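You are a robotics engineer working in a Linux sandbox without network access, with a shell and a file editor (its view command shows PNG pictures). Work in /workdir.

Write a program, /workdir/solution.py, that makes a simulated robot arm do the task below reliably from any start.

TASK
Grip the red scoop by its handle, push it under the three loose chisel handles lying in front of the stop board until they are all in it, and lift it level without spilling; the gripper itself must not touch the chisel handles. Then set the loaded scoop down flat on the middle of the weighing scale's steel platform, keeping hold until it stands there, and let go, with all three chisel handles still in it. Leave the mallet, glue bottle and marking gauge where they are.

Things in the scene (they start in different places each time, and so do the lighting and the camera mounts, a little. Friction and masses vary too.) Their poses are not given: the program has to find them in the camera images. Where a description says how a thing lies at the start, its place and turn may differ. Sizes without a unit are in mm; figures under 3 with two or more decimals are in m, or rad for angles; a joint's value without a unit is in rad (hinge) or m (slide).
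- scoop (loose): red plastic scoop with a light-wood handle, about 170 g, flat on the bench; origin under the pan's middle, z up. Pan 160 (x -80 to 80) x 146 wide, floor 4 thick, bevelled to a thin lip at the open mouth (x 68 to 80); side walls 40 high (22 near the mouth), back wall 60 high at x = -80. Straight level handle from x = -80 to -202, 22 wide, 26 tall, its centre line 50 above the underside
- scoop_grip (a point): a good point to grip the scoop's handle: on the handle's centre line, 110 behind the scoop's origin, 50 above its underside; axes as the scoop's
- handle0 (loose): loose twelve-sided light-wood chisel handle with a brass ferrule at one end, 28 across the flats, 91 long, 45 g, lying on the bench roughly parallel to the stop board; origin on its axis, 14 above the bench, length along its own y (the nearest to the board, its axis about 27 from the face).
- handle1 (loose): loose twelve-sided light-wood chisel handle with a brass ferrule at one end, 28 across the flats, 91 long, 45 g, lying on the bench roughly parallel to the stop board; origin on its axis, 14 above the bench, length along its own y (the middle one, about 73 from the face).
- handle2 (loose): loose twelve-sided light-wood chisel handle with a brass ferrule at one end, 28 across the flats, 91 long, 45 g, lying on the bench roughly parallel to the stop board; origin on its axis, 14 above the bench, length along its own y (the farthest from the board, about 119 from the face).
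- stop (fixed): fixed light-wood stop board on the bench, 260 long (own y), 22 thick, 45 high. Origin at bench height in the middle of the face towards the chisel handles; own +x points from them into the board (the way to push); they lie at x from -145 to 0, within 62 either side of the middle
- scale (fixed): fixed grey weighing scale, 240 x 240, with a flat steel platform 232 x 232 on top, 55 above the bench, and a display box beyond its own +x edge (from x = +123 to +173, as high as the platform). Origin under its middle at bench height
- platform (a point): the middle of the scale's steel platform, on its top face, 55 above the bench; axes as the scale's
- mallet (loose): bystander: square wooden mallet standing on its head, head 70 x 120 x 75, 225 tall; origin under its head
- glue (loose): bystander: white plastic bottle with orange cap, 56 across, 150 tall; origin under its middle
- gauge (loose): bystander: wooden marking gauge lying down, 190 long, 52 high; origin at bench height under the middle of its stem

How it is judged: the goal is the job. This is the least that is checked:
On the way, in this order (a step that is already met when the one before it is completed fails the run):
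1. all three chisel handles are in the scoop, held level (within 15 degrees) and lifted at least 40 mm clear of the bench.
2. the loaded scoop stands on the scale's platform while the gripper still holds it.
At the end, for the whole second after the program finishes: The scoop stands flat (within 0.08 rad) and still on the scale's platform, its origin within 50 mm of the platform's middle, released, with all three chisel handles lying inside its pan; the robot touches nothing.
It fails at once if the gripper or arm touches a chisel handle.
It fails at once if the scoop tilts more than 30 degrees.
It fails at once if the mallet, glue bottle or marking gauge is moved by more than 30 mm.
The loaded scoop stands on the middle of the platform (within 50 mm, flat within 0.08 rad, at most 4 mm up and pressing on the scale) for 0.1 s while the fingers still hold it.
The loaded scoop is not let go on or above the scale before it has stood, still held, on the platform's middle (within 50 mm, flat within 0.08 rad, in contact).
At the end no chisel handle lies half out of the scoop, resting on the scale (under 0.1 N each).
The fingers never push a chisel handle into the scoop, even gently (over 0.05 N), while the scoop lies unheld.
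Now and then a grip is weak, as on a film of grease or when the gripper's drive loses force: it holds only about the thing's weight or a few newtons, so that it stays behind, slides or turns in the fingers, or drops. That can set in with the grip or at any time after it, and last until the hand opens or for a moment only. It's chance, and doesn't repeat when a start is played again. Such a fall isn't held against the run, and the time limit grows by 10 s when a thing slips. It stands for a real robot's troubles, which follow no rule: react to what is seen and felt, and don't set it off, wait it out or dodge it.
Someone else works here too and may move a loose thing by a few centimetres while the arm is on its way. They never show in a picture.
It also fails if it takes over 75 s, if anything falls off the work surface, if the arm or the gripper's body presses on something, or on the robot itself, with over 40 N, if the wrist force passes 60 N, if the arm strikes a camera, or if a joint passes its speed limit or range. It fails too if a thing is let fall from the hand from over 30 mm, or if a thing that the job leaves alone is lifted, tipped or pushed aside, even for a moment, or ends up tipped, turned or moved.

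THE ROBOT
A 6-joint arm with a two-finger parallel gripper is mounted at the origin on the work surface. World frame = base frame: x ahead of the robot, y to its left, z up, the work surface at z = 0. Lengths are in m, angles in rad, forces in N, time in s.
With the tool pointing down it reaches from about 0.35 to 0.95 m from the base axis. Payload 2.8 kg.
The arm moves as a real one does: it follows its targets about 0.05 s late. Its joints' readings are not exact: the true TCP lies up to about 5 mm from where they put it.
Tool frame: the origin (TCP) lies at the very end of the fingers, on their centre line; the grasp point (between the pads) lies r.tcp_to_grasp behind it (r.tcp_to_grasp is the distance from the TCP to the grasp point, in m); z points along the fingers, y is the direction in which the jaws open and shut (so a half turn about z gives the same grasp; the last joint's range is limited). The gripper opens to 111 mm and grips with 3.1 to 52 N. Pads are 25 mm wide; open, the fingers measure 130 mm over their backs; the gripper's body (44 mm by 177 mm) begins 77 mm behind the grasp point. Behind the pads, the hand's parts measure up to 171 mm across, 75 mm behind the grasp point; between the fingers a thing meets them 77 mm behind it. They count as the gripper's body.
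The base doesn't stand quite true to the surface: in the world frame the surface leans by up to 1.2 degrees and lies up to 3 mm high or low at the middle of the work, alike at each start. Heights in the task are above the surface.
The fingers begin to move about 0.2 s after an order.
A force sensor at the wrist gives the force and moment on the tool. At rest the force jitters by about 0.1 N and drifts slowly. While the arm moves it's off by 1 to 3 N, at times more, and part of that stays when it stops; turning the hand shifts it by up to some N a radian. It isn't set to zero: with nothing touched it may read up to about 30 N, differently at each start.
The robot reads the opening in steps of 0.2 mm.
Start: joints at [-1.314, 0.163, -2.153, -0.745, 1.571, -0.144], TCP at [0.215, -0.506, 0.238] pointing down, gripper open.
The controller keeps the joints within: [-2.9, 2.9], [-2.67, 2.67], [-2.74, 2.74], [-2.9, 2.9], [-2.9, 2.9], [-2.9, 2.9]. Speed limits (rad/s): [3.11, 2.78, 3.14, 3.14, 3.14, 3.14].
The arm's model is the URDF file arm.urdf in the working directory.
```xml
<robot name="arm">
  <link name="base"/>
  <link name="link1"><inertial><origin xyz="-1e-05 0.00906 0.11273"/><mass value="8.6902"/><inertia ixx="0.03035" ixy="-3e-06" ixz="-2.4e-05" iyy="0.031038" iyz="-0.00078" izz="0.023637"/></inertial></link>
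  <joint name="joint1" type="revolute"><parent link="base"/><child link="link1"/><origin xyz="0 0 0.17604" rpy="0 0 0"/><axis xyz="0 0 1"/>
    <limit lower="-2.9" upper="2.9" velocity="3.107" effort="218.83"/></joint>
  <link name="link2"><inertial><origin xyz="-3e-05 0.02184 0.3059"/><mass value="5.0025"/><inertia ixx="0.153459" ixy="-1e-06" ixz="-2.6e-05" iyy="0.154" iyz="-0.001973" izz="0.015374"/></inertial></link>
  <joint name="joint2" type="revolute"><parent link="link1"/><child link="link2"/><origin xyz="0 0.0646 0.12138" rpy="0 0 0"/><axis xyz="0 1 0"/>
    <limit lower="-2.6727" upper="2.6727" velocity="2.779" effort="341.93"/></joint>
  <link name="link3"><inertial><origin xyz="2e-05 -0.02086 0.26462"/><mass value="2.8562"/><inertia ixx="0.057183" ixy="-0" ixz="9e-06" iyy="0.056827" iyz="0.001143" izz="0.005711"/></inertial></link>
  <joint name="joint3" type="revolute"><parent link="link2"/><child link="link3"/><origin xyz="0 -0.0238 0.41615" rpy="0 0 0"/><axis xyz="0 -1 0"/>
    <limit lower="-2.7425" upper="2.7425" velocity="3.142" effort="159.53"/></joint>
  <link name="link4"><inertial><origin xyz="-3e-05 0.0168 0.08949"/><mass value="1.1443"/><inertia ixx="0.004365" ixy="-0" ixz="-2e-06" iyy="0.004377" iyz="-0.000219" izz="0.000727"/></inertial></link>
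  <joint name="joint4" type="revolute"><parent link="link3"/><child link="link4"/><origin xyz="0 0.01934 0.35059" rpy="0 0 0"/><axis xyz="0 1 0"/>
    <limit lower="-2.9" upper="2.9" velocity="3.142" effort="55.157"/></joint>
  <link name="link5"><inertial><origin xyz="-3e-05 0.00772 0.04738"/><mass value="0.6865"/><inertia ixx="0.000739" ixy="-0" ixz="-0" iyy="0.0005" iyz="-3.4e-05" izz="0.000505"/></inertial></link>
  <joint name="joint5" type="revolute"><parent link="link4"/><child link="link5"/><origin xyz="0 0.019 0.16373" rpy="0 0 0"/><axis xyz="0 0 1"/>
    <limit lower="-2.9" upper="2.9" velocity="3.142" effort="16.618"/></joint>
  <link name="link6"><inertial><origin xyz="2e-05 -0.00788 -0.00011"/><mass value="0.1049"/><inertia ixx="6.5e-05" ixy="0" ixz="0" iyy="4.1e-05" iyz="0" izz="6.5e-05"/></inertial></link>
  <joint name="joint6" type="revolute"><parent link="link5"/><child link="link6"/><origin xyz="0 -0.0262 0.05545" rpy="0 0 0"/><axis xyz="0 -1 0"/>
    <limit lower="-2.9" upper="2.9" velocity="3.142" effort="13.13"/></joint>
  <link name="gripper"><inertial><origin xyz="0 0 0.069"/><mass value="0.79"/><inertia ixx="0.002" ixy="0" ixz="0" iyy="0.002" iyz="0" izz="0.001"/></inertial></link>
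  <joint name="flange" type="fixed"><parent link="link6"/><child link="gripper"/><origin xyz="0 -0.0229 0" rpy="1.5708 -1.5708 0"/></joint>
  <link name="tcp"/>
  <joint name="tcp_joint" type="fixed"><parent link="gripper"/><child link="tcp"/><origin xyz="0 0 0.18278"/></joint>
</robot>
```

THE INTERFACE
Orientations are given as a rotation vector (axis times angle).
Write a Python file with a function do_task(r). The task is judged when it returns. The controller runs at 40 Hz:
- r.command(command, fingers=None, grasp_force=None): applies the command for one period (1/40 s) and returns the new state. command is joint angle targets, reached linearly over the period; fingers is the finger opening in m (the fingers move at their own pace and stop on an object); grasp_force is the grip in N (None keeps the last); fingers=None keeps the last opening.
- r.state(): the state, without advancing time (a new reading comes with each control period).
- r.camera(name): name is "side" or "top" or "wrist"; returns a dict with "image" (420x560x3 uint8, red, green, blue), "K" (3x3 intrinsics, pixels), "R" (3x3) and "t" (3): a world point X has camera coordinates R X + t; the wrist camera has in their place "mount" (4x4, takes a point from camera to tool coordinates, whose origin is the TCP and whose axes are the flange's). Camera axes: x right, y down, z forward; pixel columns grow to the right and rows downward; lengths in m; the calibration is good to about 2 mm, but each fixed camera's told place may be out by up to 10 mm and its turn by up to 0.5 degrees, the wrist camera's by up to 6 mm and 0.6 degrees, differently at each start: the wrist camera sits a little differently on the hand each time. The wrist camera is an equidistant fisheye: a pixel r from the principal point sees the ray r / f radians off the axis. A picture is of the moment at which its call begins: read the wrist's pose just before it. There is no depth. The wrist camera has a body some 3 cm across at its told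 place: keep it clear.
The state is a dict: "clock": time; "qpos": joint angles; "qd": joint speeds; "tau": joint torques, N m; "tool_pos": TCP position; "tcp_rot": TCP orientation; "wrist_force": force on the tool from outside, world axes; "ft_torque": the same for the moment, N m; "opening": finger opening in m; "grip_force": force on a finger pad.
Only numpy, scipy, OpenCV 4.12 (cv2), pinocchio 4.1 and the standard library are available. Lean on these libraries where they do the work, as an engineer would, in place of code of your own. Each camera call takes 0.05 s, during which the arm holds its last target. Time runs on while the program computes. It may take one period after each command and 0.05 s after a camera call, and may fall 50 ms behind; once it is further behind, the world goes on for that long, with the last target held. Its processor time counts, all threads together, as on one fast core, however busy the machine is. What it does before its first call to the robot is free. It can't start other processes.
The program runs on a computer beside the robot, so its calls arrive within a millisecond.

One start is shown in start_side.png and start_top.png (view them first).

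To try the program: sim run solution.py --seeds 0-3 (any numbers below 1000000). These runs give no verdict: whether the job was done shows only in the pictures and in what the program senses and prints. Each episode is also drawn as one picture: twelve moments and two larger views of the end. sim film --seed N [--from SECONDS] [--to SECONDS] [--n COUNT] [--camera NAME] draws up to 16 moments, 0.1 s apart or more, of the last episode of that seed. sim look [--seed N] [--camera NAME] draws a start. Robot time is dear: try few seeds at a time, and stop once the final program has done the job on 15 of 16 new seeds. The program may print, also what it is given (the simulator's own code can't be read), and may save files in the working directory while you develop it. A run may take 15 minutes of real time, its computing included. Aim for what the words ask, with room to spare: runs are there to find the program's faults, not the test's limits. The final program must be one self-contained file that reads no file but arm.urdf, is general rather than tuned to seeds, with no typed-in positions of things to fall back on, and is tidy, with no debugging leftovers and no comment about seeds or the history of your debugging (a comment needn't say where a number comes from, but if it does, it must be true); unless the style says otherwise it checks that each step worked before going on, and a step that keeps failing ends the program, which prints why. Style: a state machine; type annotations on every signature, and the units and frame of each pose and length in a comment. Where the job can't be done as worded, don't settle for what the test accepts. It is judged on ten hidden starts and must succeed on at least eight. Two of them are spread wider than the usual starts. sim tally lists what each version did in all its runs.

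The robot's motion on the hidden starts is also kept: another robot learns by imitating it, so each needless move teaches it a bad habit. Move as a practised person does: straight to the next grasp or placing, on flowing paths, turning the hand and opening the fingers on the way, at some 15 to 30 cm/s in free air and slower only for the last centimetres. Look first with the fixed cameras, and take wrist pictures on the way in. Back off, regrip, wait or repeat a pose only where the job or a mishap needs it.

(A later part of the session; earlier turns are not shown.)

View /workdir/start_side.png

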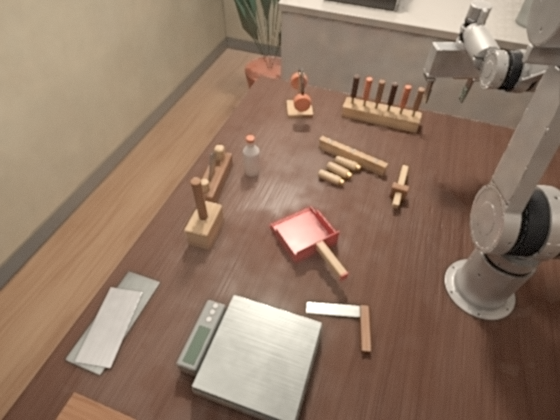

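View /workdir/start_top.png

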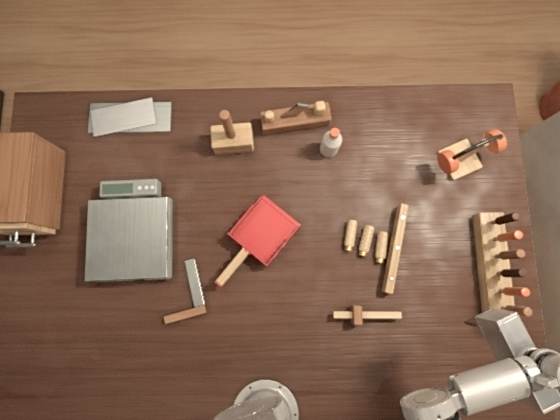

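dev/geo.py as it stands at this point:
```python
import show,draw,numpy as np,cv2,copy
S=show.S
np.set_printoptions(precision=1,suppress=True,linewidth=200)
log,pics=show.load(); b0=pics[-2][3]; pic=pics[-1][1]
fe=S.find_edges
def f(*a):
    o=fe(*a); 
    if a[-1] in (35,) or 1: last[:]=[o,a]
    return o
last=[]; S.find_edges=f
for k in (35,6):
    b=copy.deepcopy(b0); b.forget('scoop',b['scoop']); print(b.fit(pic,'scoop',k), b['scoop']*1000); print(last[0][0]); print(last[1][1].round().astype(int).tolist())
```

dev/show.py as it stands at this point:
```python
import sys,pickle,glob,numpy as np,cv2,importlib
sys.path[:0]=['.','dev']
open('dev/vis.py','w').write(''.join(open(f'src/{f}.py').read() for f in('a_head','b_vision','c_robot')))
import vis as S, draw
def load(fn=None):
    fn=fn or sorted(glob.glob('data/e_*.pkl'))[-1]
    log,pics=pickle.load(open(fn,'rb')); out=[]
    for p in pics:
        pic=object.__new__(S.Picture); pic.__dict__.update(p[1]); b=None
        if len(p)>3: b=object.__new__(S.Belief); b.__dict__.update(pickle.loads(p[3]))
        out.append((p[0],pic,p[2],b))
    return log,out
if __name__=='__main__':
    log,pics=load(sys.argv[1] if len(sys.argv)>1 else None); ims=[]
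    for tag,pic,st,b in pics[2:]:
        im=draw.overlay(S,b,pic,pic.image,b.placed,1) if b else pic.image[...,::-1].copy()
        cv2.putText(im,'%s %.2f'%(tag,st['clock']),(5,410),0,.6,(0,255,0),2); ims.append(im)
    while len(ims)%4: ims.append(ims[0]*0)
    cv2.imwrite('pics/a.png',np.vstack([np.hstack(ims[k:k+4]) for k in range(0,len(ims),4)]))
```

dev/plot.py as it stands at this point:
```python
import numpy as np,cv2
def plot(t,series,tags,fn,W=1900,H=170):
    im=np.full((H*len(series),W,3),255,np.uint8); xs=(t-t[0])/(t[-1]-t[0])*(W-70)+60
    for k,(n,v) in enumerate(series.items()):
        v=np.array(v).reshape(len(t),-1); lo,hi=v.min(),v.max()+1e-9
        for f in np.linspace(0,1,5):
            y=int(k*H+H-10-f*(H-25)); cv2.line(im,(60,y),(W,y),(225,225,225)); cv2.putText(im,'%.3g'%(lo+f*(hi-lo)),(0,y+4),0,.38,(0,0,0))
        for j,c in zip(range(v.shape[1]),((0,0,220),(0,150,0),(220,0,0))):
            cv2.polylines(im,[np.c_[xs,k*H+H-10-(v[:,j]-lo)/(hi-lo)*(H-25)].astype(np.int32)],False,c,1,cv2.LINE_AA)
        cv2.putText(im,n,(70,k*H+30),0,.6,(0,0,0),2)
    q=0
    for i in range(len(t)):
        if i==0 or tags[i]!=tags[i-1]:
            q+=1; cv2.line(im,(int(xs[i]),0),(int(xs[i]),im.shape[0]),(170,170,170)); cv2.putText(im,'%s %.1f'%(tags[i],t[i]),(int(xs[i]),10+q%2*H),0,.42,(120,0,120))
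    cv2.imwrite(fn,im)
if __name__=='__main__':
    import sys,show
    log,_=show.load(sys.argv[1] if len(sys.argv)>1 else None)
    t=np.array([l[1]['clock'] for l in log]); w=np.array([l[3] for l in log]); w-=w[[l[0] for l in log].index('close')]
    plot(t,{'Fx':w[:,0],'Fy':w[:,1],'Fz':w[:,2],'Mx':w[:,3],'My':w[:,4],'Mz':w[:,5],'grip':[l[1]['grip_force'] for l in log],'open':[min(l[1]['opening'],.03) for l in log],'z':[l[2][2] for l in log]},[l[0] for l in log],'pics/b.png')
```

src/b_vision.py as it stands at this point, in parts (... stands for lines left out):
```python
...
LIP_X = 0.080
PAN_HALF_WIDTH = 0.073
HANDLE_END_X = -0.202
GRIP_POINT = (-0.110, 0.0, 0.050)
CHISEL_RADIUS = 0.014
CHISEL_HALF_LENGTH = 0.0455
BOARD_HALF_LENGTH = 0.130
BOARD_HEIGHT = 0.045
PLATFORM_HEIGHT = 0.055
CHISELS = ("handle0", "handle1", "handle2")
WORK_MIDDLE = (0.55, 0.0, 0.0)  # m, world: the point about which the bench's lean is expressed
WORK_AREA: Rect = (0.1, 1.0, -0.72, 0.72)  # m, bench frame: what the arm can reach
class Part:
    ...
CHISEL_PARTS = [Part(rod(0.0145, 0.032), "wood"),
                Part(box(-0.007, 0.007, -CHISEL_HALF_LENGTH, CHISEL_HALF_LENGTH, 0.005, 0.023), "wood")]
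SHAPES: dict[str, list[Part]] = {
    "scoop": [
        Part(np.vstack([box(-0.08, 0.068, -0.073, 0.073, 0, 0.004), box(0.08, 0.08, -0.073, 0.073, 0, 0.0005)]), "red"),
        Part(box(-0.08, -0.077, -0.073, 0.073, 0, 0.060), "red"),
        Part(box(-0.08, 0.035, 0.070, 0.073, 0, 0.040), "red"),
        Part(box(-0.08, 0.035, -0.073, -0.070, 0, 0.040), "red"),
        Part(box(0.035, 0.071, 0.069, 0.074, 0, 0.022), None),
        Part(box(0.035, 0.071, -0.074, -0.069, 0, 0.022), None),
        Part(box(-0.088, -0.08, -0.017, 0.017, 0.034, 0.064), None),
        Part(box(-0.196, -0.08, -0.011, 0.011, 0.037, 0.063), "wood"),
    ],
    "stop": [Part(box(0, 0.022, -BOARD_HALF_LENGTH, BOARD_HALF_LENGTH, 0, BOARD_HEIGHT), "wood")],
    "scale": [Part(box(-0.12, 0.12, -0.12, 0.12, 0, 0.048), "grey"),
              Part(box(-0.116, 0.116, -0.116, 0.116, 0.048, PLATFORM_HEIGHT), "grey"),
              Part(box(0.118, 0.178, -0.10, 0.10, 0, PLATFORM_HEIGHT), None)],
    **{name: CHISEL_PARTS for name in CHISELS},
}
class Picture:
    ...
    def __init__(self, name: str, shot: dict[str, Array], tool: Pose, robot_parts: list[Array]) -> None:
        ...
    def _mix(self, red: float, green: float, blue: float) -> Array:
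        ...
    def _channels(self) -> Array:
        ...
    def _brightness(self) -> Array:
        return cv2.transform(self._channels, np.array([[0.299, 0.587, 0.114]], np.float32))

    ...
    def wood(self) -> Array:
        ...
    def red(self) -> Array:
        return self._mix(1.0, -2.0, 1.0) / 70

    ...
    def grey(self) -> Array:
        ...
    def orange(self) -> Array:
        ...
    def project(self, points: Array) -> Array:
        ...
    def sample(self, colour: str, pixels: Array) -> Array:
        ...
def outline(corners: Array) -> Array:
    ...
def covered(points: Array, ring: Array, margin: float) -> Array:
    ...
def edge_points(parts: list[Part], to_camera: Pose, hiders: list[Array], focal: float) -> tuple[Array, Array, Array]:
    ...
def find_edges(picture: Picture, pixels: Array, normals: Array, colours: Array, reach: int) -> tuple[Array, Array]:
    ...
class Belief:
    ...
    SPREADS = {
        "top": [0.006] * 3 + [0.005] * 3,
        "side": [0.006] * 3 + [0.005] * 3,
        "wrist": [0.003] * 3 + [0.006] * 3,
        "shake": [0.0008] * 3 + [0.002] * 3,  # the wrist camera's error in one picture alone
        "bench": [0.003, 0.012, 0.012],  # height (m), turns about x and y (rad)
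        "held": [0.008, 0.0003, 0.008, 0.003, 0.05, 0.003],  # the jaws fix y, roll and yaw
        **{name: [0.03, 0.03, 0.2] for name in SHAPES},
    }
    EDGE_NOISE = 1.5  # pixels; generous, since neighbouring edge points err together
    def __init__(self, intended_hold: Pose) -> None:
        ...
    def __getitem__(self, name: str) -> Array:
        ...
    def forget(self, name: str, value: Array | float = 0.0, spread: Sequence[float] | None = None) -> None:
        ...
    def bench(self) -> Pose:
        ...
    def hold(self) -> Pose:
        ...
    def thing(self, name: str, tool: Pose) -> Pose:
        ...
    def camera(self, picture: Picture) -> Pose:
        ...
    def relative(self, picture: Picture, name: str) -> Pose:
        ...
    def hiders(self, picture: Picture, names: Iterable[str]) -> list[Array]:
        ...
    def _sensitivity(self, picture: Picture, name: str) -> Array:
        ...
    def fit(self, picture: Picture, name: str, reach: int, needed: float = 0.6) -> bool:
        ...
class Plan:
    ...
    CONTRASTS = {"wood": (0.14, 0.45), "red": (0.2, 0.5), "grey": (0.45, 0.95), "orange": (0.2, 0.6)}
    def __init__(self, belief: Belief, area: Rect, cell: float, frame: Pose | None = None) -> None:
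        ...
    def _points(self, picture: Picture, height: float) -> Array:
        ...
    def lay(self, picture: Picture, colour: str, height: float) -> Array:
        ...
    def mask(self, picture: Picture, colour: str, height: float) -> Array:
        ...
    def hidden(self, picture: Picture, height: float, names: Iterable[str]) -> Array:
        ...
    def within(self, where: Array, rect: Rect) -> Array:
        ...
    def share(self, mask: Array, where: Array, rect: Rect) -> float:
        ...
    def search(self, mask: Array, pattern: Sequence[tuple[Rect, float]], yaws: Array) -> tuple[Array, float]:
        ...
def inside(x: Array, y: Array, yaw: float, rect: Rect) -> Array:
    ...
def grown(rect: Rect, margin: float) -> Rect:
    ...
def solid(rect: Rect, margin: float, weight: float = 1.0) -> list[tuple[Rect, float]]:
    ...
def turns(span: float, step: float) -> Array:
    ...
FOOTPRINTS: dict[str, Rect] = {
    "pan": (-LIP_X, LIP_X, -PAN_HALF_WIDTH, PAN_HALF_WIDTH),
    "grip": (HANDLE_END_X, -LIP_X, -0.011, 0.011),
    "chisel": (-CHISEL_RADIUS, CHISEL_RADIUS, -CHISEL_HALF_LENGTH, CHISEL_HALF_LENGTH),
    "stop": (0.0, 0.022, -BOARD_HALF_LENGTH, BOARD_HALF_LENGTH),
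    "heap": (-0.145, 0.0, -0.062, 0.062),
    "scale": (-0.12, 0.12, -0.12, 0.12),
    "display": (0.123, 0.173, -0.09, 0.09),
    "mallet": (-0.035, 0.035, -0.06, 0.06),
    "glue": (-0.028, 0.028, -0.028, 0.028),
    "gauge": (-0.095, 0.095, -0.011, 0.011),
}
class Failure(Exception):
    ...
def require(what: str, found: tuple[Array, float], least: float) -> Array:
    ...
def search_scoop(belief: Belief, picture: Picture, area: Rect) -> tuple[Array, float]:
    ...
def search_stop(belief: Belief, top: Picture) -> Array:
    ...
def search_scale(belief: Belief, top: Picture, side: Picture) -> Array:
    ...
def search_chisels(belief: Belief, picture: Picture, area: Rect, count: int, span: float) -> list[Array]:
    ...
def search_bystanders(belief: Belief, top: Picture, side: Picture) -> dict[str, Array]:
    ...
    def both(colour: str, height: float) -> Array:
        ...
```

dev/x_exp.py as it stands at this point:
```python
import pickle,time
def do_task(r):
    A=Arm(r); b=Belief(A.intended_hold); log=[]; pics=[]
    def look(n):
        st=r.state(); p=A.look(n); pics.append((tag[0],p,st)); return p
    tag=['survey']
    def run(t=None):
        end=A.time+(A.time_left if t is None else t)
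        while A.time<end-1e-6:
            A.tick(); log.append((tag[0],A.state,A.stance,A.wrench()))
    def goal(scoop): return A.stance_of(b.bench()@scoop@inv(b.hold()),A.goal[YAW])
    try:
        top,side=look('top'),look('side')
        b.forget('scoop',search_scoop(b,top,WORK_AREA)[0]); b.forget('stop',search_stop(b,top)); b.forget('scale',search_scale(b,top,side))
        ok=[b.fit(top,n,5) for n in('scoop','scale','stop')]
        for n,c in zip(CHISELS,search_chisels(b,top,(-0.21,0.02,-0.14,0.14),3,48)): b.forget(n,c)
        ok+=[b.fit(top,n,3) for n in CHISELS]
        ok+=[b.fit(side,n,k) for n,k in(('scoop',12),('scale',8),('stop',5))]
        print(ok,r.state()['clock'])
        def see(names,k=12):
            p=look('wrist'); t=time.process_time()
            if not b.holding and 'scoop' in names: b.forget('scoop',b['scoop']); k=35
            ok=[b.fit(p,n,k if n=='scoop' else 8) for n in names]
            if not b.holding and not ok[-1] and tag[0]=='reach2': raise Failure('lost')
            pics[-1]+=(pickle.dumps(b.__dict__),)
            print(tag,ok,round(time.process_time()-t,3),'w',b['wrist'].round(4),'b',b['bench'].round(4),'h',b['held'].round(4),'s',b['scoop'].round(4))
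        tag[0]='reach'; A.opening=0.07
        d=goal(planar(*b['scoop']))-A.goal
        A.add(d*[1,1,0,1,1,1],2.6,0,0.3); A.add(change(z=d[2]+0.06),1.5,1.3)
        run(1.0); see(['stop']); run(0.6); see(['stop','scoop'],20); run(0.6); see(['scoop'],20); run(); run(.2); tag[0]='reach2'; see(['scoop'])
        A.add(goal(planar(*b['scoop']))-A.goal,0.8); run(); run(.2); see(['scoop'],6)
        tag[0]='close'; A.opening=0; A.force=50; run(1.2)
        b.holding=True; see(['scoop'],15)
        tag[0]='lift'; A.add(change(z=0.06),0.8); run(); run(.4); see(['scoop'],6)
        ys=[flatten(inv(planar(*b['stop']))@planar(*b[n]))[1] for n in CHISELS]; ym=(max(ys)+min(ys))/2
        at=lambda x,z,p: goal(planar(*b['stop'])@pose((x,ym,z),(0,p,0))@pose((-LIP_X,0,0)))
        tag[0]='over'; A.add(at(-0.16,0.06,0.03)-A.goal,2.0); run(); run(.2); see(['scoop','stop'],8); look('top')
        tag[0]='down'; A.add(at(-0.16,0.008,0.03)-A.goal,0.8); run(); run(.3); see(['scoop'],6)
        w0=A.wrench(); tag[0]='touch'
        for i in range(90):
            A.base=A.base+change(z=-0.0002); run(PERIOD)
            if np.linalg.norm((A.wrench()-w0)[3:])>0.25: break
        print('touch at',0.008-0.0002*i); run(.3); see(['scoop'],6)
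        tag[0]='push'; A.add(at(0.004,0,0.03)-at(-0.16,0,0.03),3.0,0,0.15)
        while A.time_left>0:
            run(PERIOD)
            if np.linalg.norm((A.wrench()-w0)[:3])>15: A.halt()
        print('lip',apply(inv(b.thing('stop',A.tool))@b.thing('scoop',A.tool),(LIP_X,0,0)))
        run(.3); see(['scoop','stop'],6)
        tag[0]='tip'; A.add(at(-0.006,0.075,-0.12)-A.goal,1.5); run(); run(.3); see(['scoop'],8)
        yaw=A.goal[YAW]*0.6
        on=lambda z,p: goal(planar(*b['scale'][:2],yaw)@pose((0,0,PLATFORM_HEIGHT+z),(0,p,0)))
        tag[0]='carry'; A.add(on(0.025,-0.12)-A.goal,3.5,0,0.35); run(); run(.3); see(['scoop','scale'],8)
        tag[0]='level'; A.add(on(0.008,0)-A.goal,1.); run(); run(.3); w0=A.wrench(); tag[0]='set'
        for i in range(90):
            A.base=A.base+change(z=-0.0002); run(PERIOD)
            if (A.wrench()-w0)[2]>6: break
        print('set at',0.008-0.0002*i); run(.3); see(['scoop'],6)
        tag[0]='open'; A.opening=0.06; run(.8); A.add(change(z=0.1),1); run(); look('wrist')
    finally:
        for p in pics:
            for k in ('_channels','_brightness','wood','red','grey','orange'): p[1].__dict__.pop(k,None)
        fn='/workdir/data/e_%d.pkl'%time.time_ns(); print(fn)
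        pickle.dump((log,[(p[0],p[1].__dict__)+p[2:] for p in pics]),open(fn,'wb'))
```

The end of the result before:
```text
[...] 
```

```bash
cd /workdir; python - <<'E'
p='/workdir/src/b_vision.py'
s=open(p).read()
s=s.replace("return self._mix(1.0, -2.0, 1.0) / 70","return np.minimum(self._mix(1.25, -3.75, 2.5) / (self._brightness + 20), 1.0)")
s=s.replace('''        return cv2.transform(self._channels, np.array([[0.299, 0.587, 0.114]], np.float32))''','''        """Brightness, as sharp as the colours that `_mix` gives."""
        brightness = cv2.transform(self._channels, np.array([[0.299, 0.587, 0.114]], np.float32))
        return cv2.GaussianBlur(brightness, (0, 0), 1.5) if self.name == "wrist" else brightness''')
open(p,'w').write(s)
E
python dev/geo.py | grep -v '^\[\['; OMP_NUM_THREADS=1 python dev/t1.py | cut -c1-130;  sed -i "s/see(\['scoop'\],6)\n        tag\[0\]='close'//; s/A.goal,0.8); run(); run(.2); see(\['scoop'\],6)/A.goal,0.8); run(); run(.2); tag[0]='r3'; see(['scoop'],6)/" dev/x_exp.py
cat src/a_head.py src/b_vision.py src/c_robot.py dev/x_exp.py > exp.py; time sim run exp.py --seeds 3; python dev/show.py; python dev/plot.py
```

```text
True [ 575.2  -23.7 -768.6]
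[ 0.8  1.3  0.8  nan  nan  0.4  0.   0.2 -0.1 -0.2  0.3  0.3  0.   0.2 -0.  -0.  -0.  -0.3 -0.4 -0.4  nan  nan  nan  nan  nan  0.2  nan  nan -0.5  0.8  nan  nan  0.3  nan  0.3 -0.2  0.8  1.3  0.8
  nan  nan  0.4  0.   0.2 -0.1 -0.2  0.1  0.2 -0.1 -0.5 -0.9  nan -1.   nan -1.1 -0.4  0.3  nan  0.1  0.2 -0.3  nan  nan  nan  0.1 -0.1 -0.2 -0.3  0.3  0.2 -0.   0.2  0.2  0.1  0.1  0.3  nan -1.
 -0.3  0.8  0.4  0.8 -0.1  0.1 -0.2  0.1  nan  nan  nan  nan -0.3  0.   0.4  0.1 -0.1  0.1  0.2  nan  0.7  0.3 -1.1  0.2  nan  nan  0.4 -0.  -0.1  0.1  1.   nan]
True [ 575.3  -23.8 -766.9]
[ nan  1.2  nan  nan  nan  0.3  0.   0.2 -0.  -0.2  0.2  0.2 -0.1  0.1 -0.1 -0.1 -0.  -0.4 -0.4 -0.4  nan  nan  nan  nan  0.4 -0.  -1.1  nan  nan  nan  0.4  nan  0.2  nan  0.1 -0.3  nan  1.2  nan
  nan  nan  0.3  0.   0.2 -0.  -0.2  0.1  0.2 -0.1 -0.5 -0.9  nan -1.   nan -1.1 -0.4  0.4  1.   0.2  0.2 -0.3  nan  nan  nan  0.2 -0.1 -0.1 -0.4  0.4  0.2  0.1  0.3  0.2  0.2  0.1  0.4  0.8 -1.
 -0.5  nan  0.3  nan -0.2  0.1 -0.3  0.3  nan  nan  nan  nan -0.3 -0.1  0.3  0.  -0.3  0.   0.1  nan  0.7  0.4 -1.3  0.1  nan  nan  0.4  0.1 -0.1  0.1  1.1  0.9]
scoop 0.9; stop board 1.05; scale 0.67; mallet 0.62; glue bottle 0.67; marking gauge 0.71; 
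 0 [True, True, True, True, True, True, True, True, True] 0.68 [-0.001 -0.     0.   ] [ 0.528 -0.453 -1.991] [array([-0.119, -0.01
scoop 0.9; stop board 1.16; scale 0.68; mallet 0.65; glue bottle 0.3; marking gauge 0.65; 
 1 [True, True, True, True, True, True, True, True, True] 0.52 [-0.001 -0.002 -0.002] [ 0.669 -0.239 -0.968] [array([-0.121,  0.00
scoop 0.86; stop board 1.18; scale 0.67; mallet 0.59; glue bottle 0.39; marking gauge 0.65; 
 2 [True, True, True, True, True, True, True, True, True] 0.76 [-0.001  0.002 -0.004] [ 0.583 -0.305 -1.749] [array([-0.028,  0.00
scoop 0.91; stop board 1.17; scale 0.7; mallet 0.7; glue bottle 0.24; marking gauge 0.65; 
 3 [True, True, True, True, True, False, True, True, True] 0.62 [-0.001 -0.012 -0.001] [ 0.483 -0.288 -1.666] [array([-0.122,  0.0
scoop 0.9; stop board 1.07; scale 0.75; mallet 0.73; glue bottle 0.59; marking gauge 0.65; 
 4 [True, True, True, True, True, True, True, True, True] 0.71 [-0.003 -0.009  0.001] [ 0.598 -0.281 -1.858] [array([-0.12,  0.01,
scoop 0.84; stop board 1.2; scale 0.72; mallet 0.69; glue bottle 0.67; marking gauge 0.6; 
 5 [True, True, True, True, True, True, True, True, True] 0.78 [-0.002 -0.007  0.003] [ 0.632 -0.3   -1.651] [array([-0.121,  0.01
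scoop 0.9; stop board 0.94; scale 0.7; mallet 0.71; glue bottle 0.15; marking gauge 0.72; 
 6 [True, True, True, True, True, True, True, True, True] 0.89 [-0.    -0.005 -0.002] [ 0.556 -0.384 -1.669] [array([-0.074, -0.00
scoop 0.87; stop board 1.16; scale 0.71; mallet 0.78; glue bottle 0.33; marking gauge 0.75; 
 7 [True, True, True, True, True, True, True, True, True] 0.8 [-0.001 -0.011 -0.001] [ 0.534 -0.377 -2.08 ] [array([-0.121, -0.   
scoop 0.91; stop board 1.17; scale 0.68; mallet 0.65; glue bottle 0.15; marking gauge 0.68; 
 8 [True, True, True, True, True, True, True, True, True] 0.6 [ 0.001 -0.01   0.001] [ 0.447 -0.316 -1.581] [array([-0.122, -0.007
scoop 0.88; stop board 1.15; scale 0.66; mallet 0.54; glue bottle 0.66; marking gauge 0.63; 
 9 [True, True, True, True, True, True, True, True, True] 0.49 [-0.002  0.004  0.002] [ 0.635 -0.292 -1.605] [array([-0.125,  0.00
scoop 0.89; stop board 1.14; scale 0.65; mallet 0.65; glue bottle 0.45; marking gauge 0.68; 
 10 [True, True, True, True, True, True, True, True, True] 0.51 [-0.002 -0.002  0.   ] [ 0.59  -0.308 -1.626] [array([-0.121,  0.0
scoop 0.9; stop board 1.0; scale 0.67; mallet 0.62; glue bottle 0.44; marking gauge 0.71; 
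 11 [True, True, True, True, True, True, True, True, True] 0.51 [-0.001 -0.004 -0.001] [ 0.429 -0.278 -1.703] [array([-0.12 , -0.0
seed 3: ran (26.17 s, 0.1 s of it while the program computed)
  peaks (forces smoothed over 0.04 s; joint_speed as a share of its limit): {'wrist_N': 28.1, 'joint_speed': 0.43}; upsets: ['scoop was moved 25 mm at 2.0 s']
  printed:
    [True, True, True, True, True, False, True, True, True] 0.2
    ['reach'] [True] 0.036 w [ 0.0002 -0.0015  0.0019  0.0013  0.0019  0.0011] b [ 0.0013 -0.0157 -0.0006] h [0. 0. 0. 0. 0. 0.] s [ 0.5862 -0.0452 -0.769 ]
    ['reach'] [True, True] 0.12 w [ 0.0004 -0.0007  0.0019 -0.001  -0.0002  0.0037] b [ 0.0017 -0.0174  0.0014] h [0. 0. 0. 0. 0. 0.] s [ 0.5879 -0.0448 -0.7683]
    ['reach'] [True] 0.064 w [ 0.0005 -0.      0.0029 -0.0012 -0.0018  0.0034] b [ 0.0022 -0.0139  0.0007] h [0. 0. 0. 0. 0. 0.] s [ 0.5742 -0.0235 -0.77  ]
    ['reach2'] [True] 0.064 w [ 0.0007  0.0004  0.0033 -0.002  -0.0033  0.0032] b [ 0.0025 -0.0132 -0.0003] h [0. 0. 0. 0. 0. 0.] s [ 0.5737 -0.0221 -0.7717]
    ['r3'] [True] 0.044 w [ 0.0006  0.0006  0.0035 -0.0009 -0.003   0.0033] b [ 0.0025 -0.0119  0.0011] h [0. 0. 0. 0. 0. 0.] s [ 0.5741 -0.0222 -0.7699]
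    ['close'] [True] 0.092 w [ 0.001   0.0007  0.0032 -0.0009 -0.0028  0.0013] b [ 0.0028 -0.0124  0.0014] h [ 0.0008  0.      0.0008  0.0006  0.0059 -0.0014] s [ 0.5738 -0.0223 -0.7678]
    ['lift'] [True] 0.044 w [ 0.0009  0.0007  0.0032 -0.001  -0.0025  0.0013] b [ 0.0028 -0.0125  0.0016] h [ 0.0009  0.      0.0007  0.0008  0.0063 -0.0014] s [ 0.5738 -0.0223 -0.7679]
    ['over'] [True, False] 0.076 w [ 0.0009  0.0008  0.0032 -0.001  -0.0023  0.0015] b [ 0.0028 -0.0125  0.0017] h [ 0.0008  0.      0.0007  0.0008  0.0066 -0.0012] s [ 0.5737 -0.0223 -0.7682]
    ['down'] [True] 0.084 w [ 0.0009  0.0008  0.0032 -0.0012 -0.002   0.0015] b [ 0.0028 -0.0125  0.0019] h [ 0.0007  0.      0.0007  0.0011  0.0069 -0.0012] s [ 0.5736 -0.0223 -0.7683]
    touch at -0.0008000000000000004
    ['touch'] [True] 0.044 w [ 0.0009  0.0008  0.0032 -0.0011 -0.0021  0.0016] b [ 0.0028 -0.0125  0.0019] h [ 0.0007  0.      0.0008  0.001   0.0068 -0.0012] s [ 0.5736 -0.0223 -0.7684]
    lip [ 0.00035095 -0.00088698 -0.00141467]
    ['push'] [True, True] 0.076 w [ 0.0011  0.      0.0031  0.0029 -0.0031  0.0022] b [ 0.0033 -0.0124 -0.004 ] h [ 0.0022 -0.      0.001   0.0015  0.0023 -0.0018] s [ 0.5749 -0.0235 -0.7689]
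    ['tip'] [False] 0.08 w [ 0.0011  0.      0.0031  0.0029 -0.0031  0.0022] b [ 0.0033 -0.0124 -0.004 ] h [ 0.0022 -0.      0.001   0.0015  0.0023 -0.0018] s [ 0.5749 -0.0235 -0.7689]
    ['carry'] [False, True] 0.076 w [ 0.0012  0.0001  0.0025  0.0027 -0.0034  0.0023] b [ 0.0039 -0.0123 -0.0041] h [ 0.002  -0.      0.0016  0.0016  0.0025 -0.0018] s [ 0.5747 -0.0233 -0.7689]
    set at 0.003
    ['set'] [False] 0.012 w [ 0.0012  0.0001  0.0025  0.0027 -0.0034  0.0023] b [ 0.0039 -0.0123 -0.0041] h [ 0.002  -0.      0.0016  0.0016  0.0025 -0.0018] s [ 0.5747 -0.0233 -0.7689]
    /workdir/data/e_1799218632291150509.pkl
seed 3 drawn, picture: /workdir/pics/film_16_3.png
1 run

real	1m5.822s
user	0m0.062s
sys	0m0.013s
```

View /workdir/pics/a.png

View /workdir/pics/b.png

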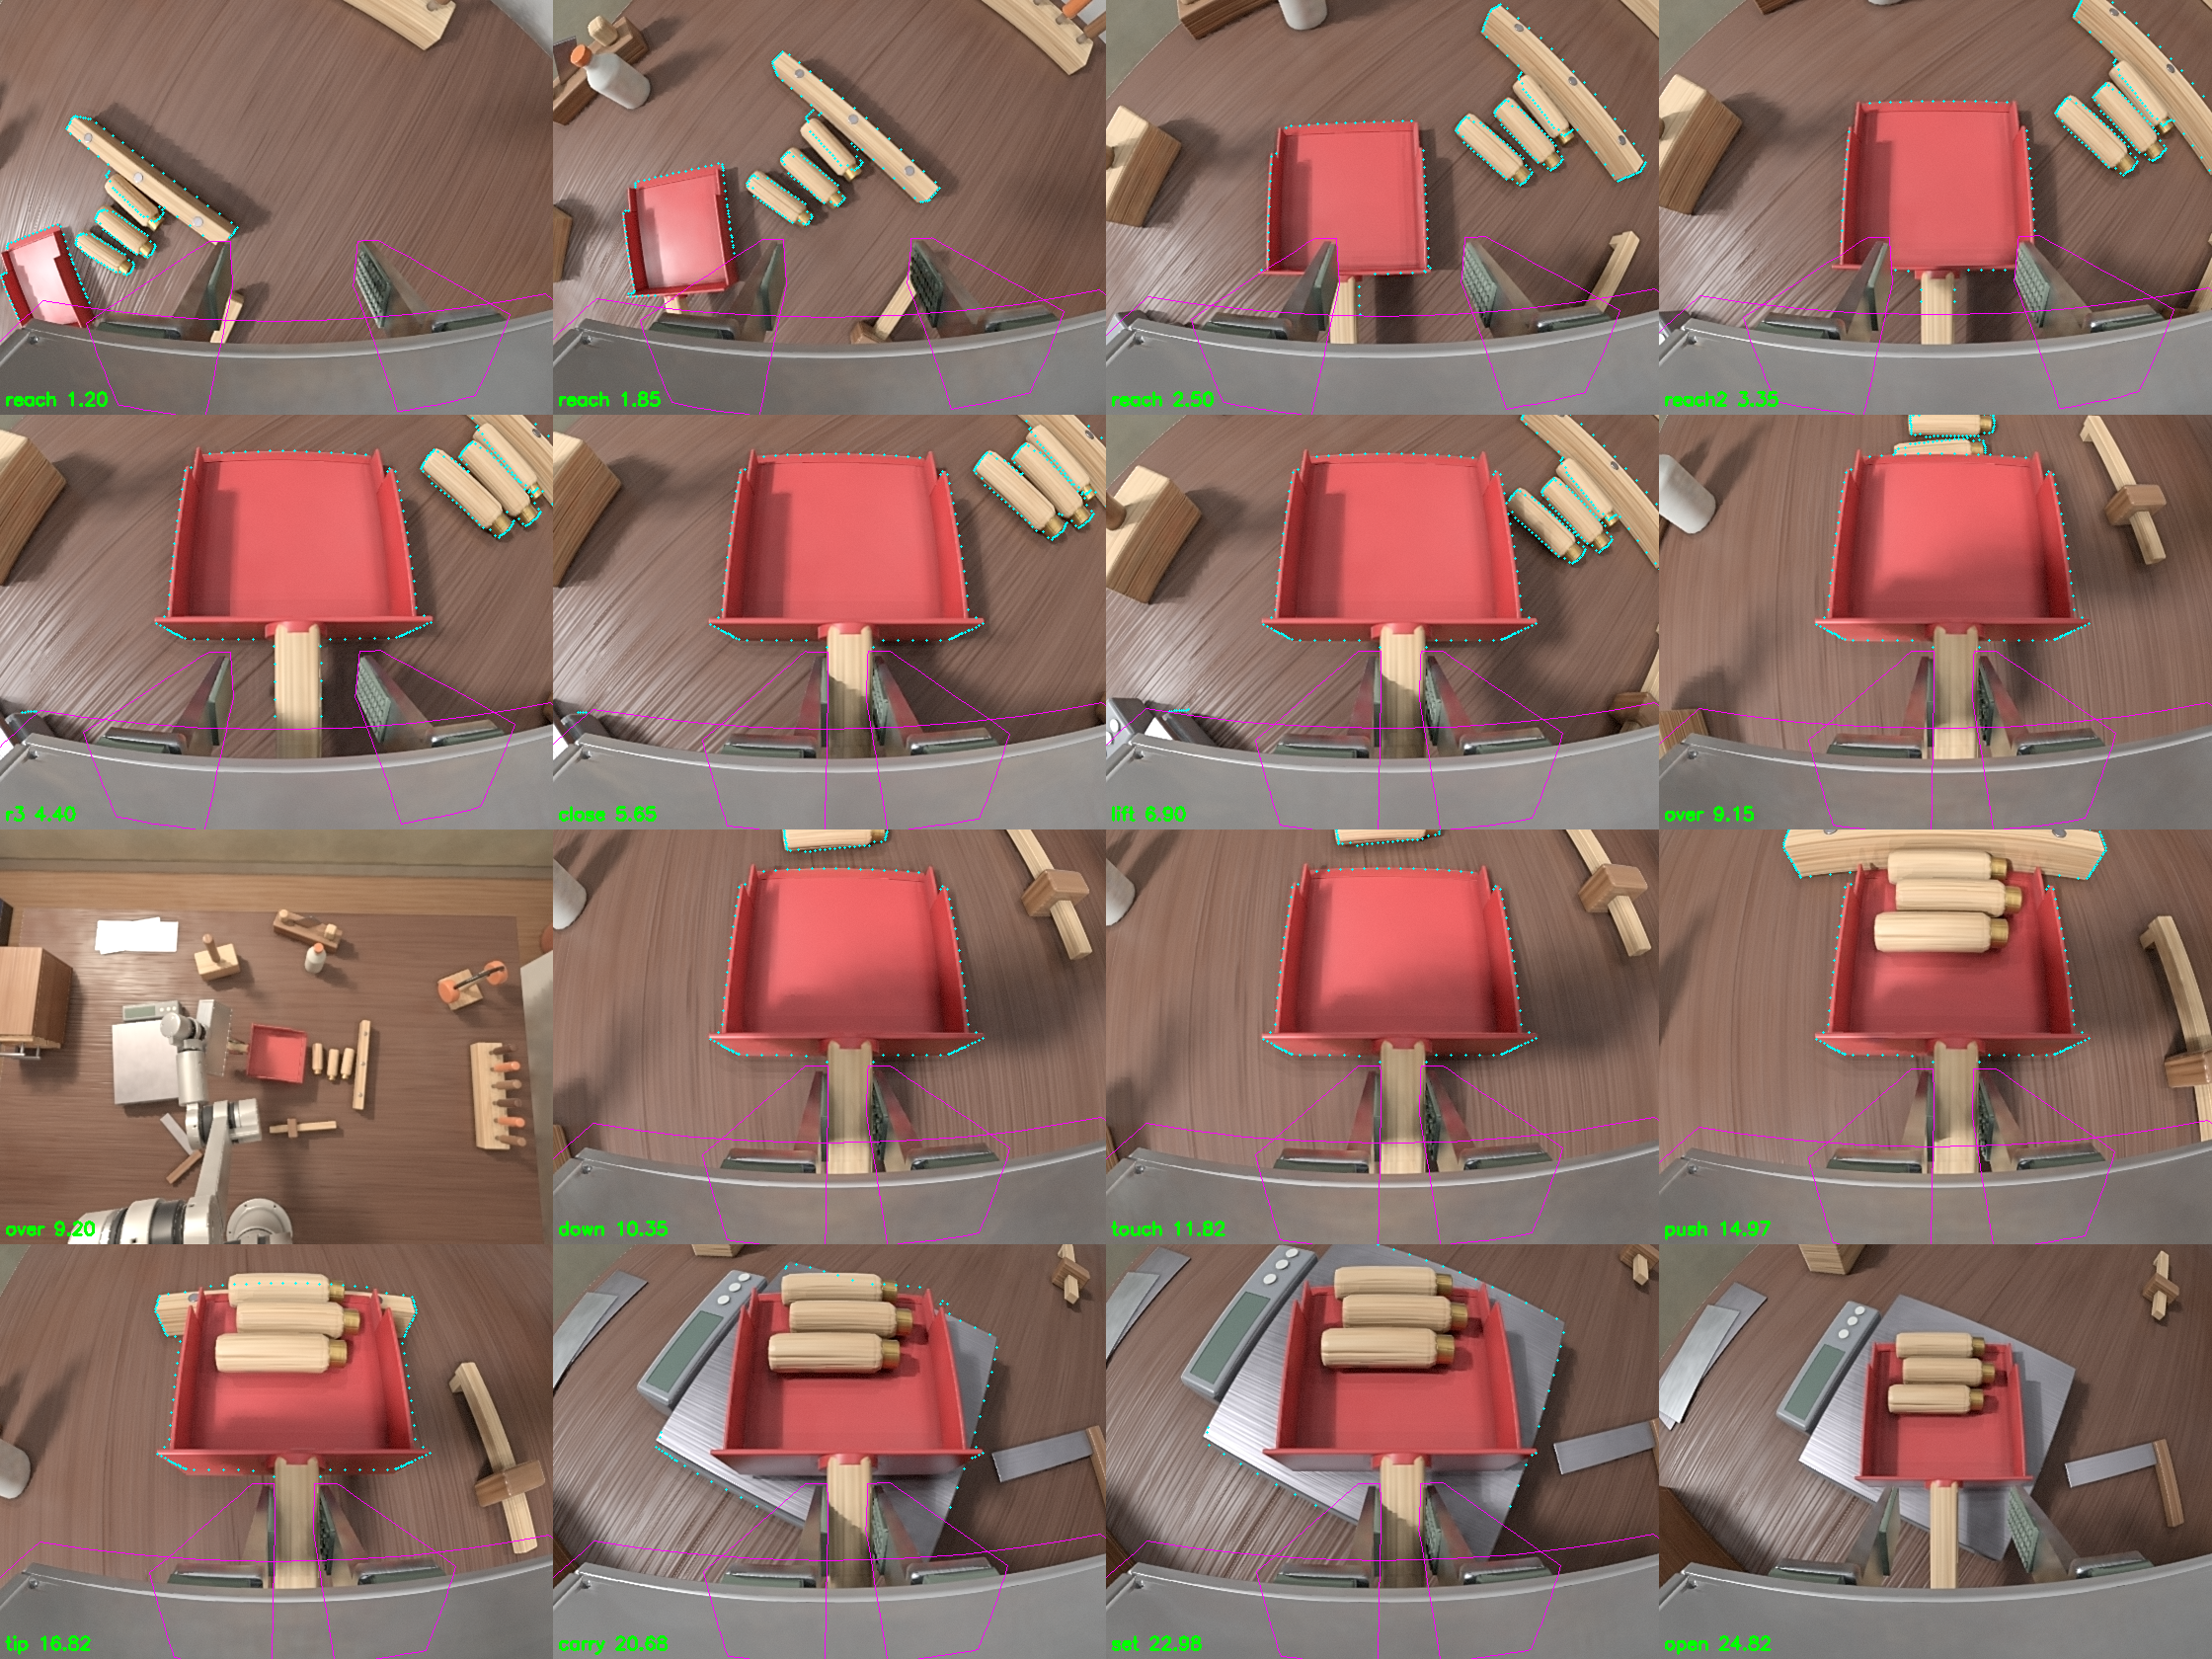

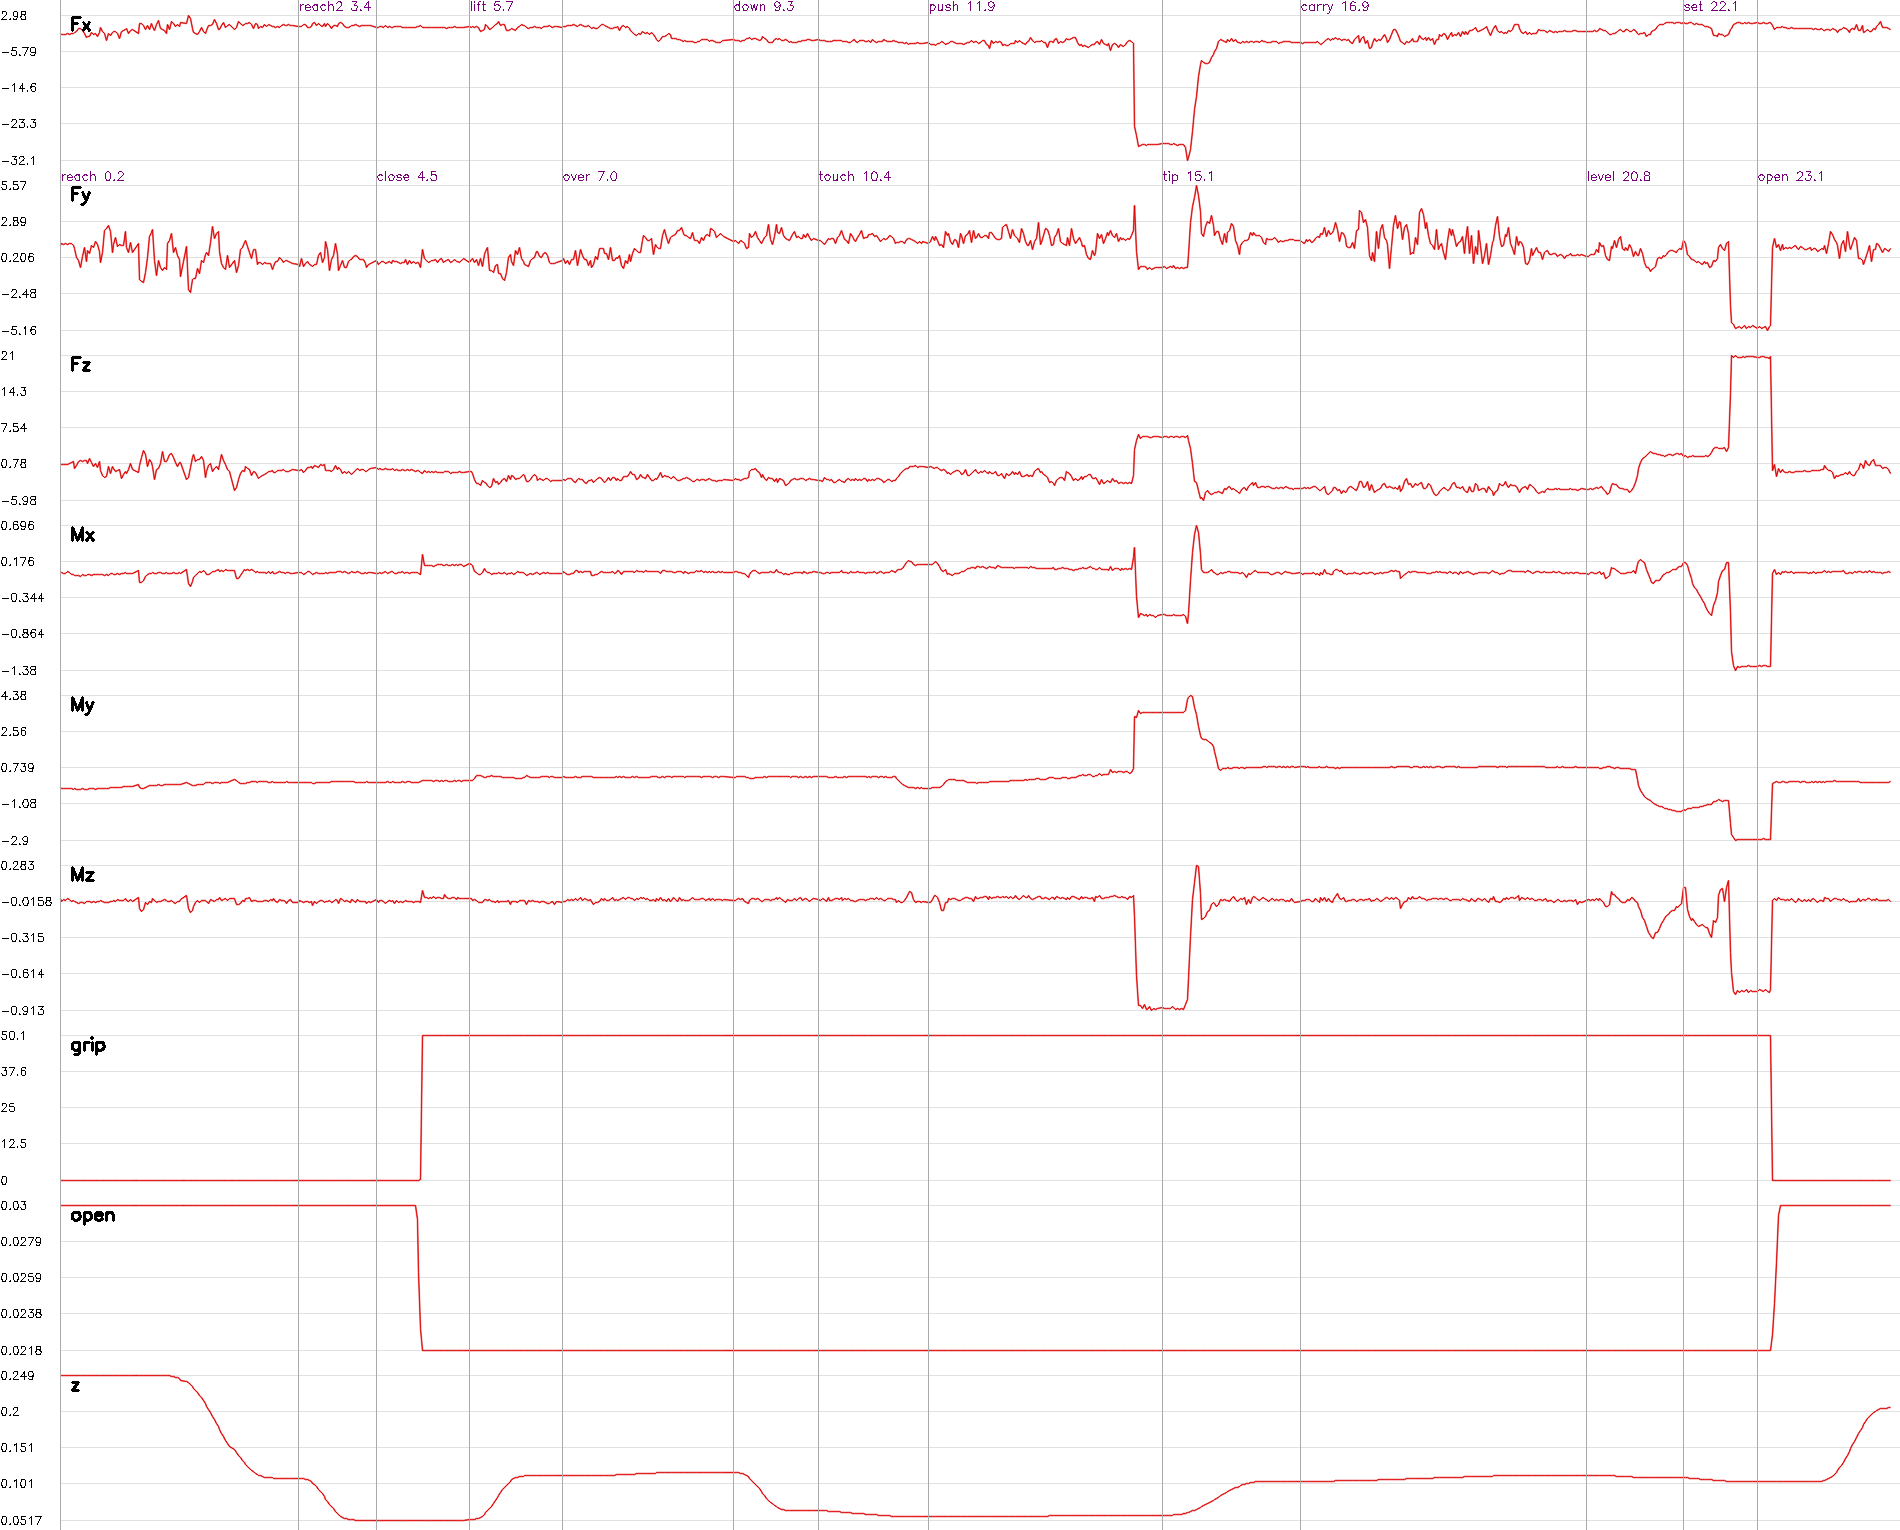

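```bash
cd /workdir; cat > dev/load.py <<'E'
import show,plot,numpy as np,pinocchio as pin
S=show.S; log,_=show.load()
m=pin.buildModelFromUrdf('arm.urdf'); d=m.createData(); f=m.getFrameId('tcp')
t=np.array([l[1]['clock'] for l in log]); out=[];pv=None
for i,l in enumerate(log):
    s=l[1]; T=S.pose(s['tool_pos'],s['tcp_rot']); R=T[:3,:3]
    tw=pin.computeFrameJacobian(m,d,s['qpos'],f,pin.LOCAL_WORLD_ALIGNED)@s['qd']
    pts=np.array([[0,0,-0.18278+.069],[0.098,0,0.075]])
    v=tw[:3]+np.cross(tw[3:],pts@R.T)
    a=(v-pv)/(t[i]-t[i-1]) if pv is not None else v*0; pv=v
    lev=(pts+[0,0,.18278])@R.T
    u=lambda a:-(np.cross(lev,np.array([0,0,-9.81])-a)@R[:,1])
    M=-s['ft_torque']@R[:,1]
    out.append([M,*u(a),*u(a*0)])
o=np.array(out); k=[l[0] for l in log].index('close')
r1=o[:,0]-.79*o[:,1]; r1-=r1[k:k+8].mean(); r0=o[:,0]-.79*o[:,3]; r0-=r0[k:k+8].mean()
plot.plot(t,{'static':np.clip(r0,-.2,.8),'dyn':np.clip(r1,-.2,.8),'mass':np.clip(r1/o[:,2],-.1,.4)},[l[0] for l in log],'pics/b.png',H=300)
print(log[k][1]['qpos'])
for tag in ('close','touch','tip','set'):
    q=[l for l in log if l[0]==tag][-1][1]['qpos']; pin.forwardKinematics(m,d,q); print(tag,q.round(2),d.oMi[4].translation.round(3))
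E
python dev/load.py
```

View /workdir/pics/b.png

```text
[ 0.1139792   1.05603402 -2.48454939 -2.28078306  1.19929582  0.82330325]
close [ 0.11  1.05 -2.48 -2.28  1.2   0.82] [0.218 0.085 0.18 ]
touch [ 0.16  0.67 -2.28 -1.25  1.13  1.85] [0.31  0.112 0.281]
tip [-0.07  0.62 -2.39 -1.42  0.97  1.6 ] [0.291 0.041 0.289]
set [ 0.81  0.61 -2.05 -0.96  1.1   1.84] [0.231 0.332 0.328]
```

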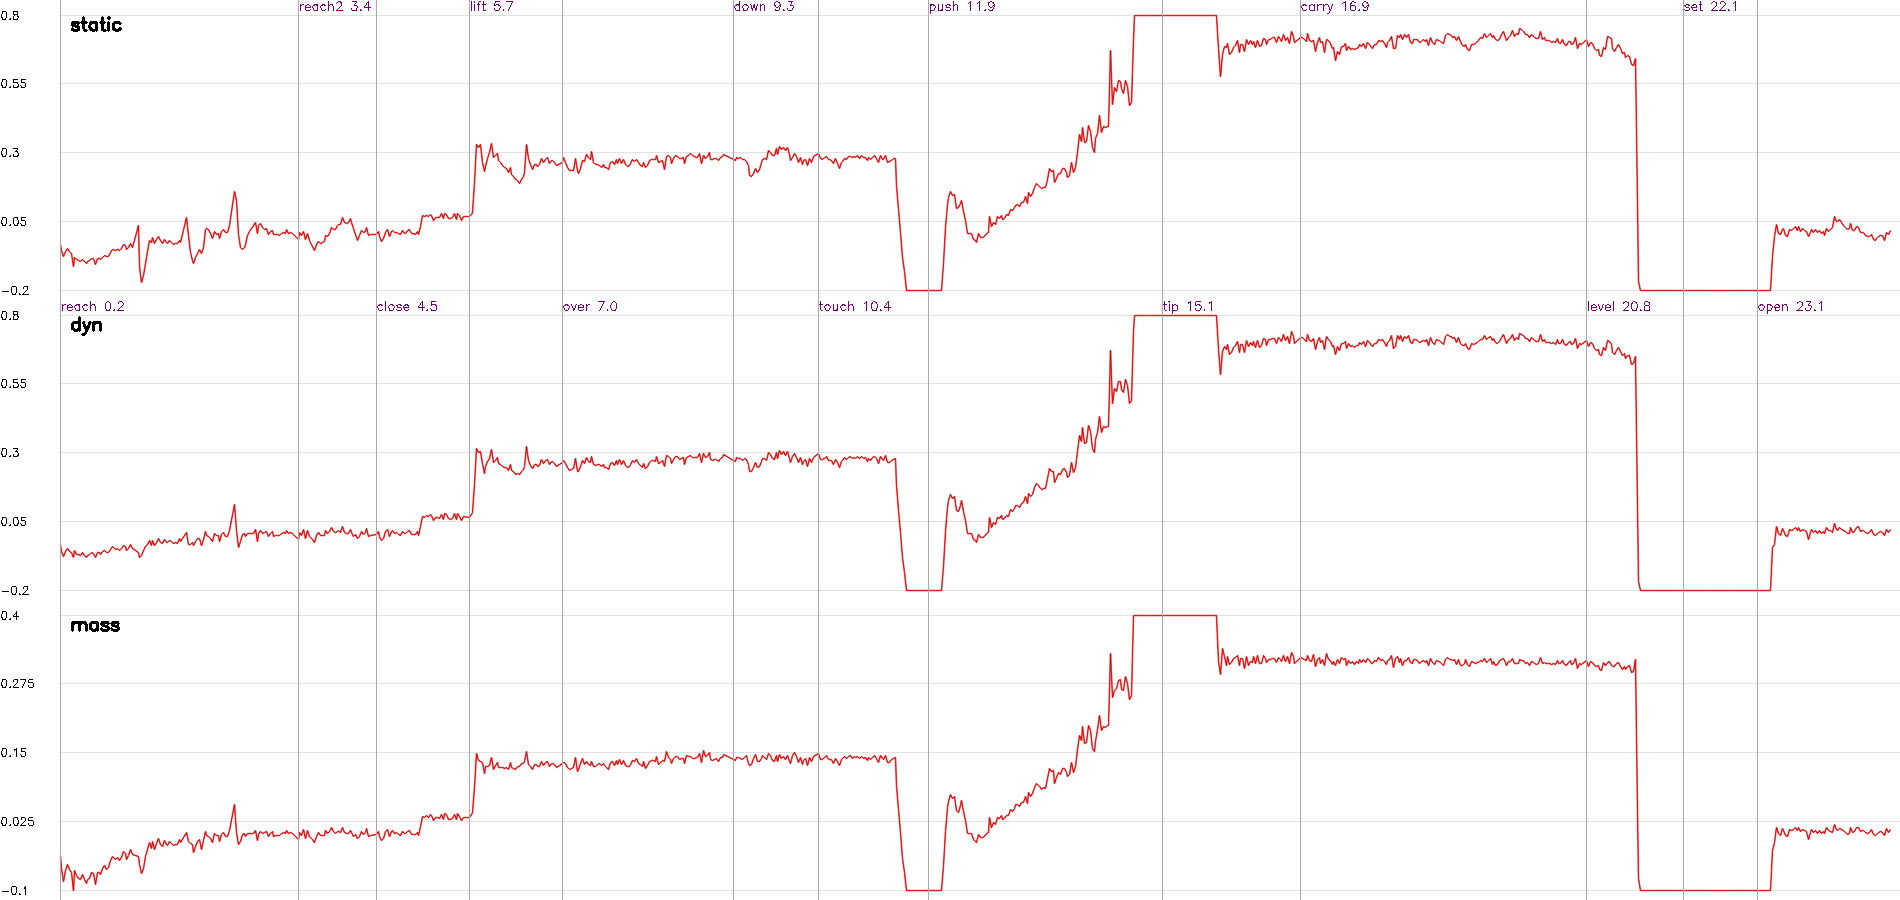

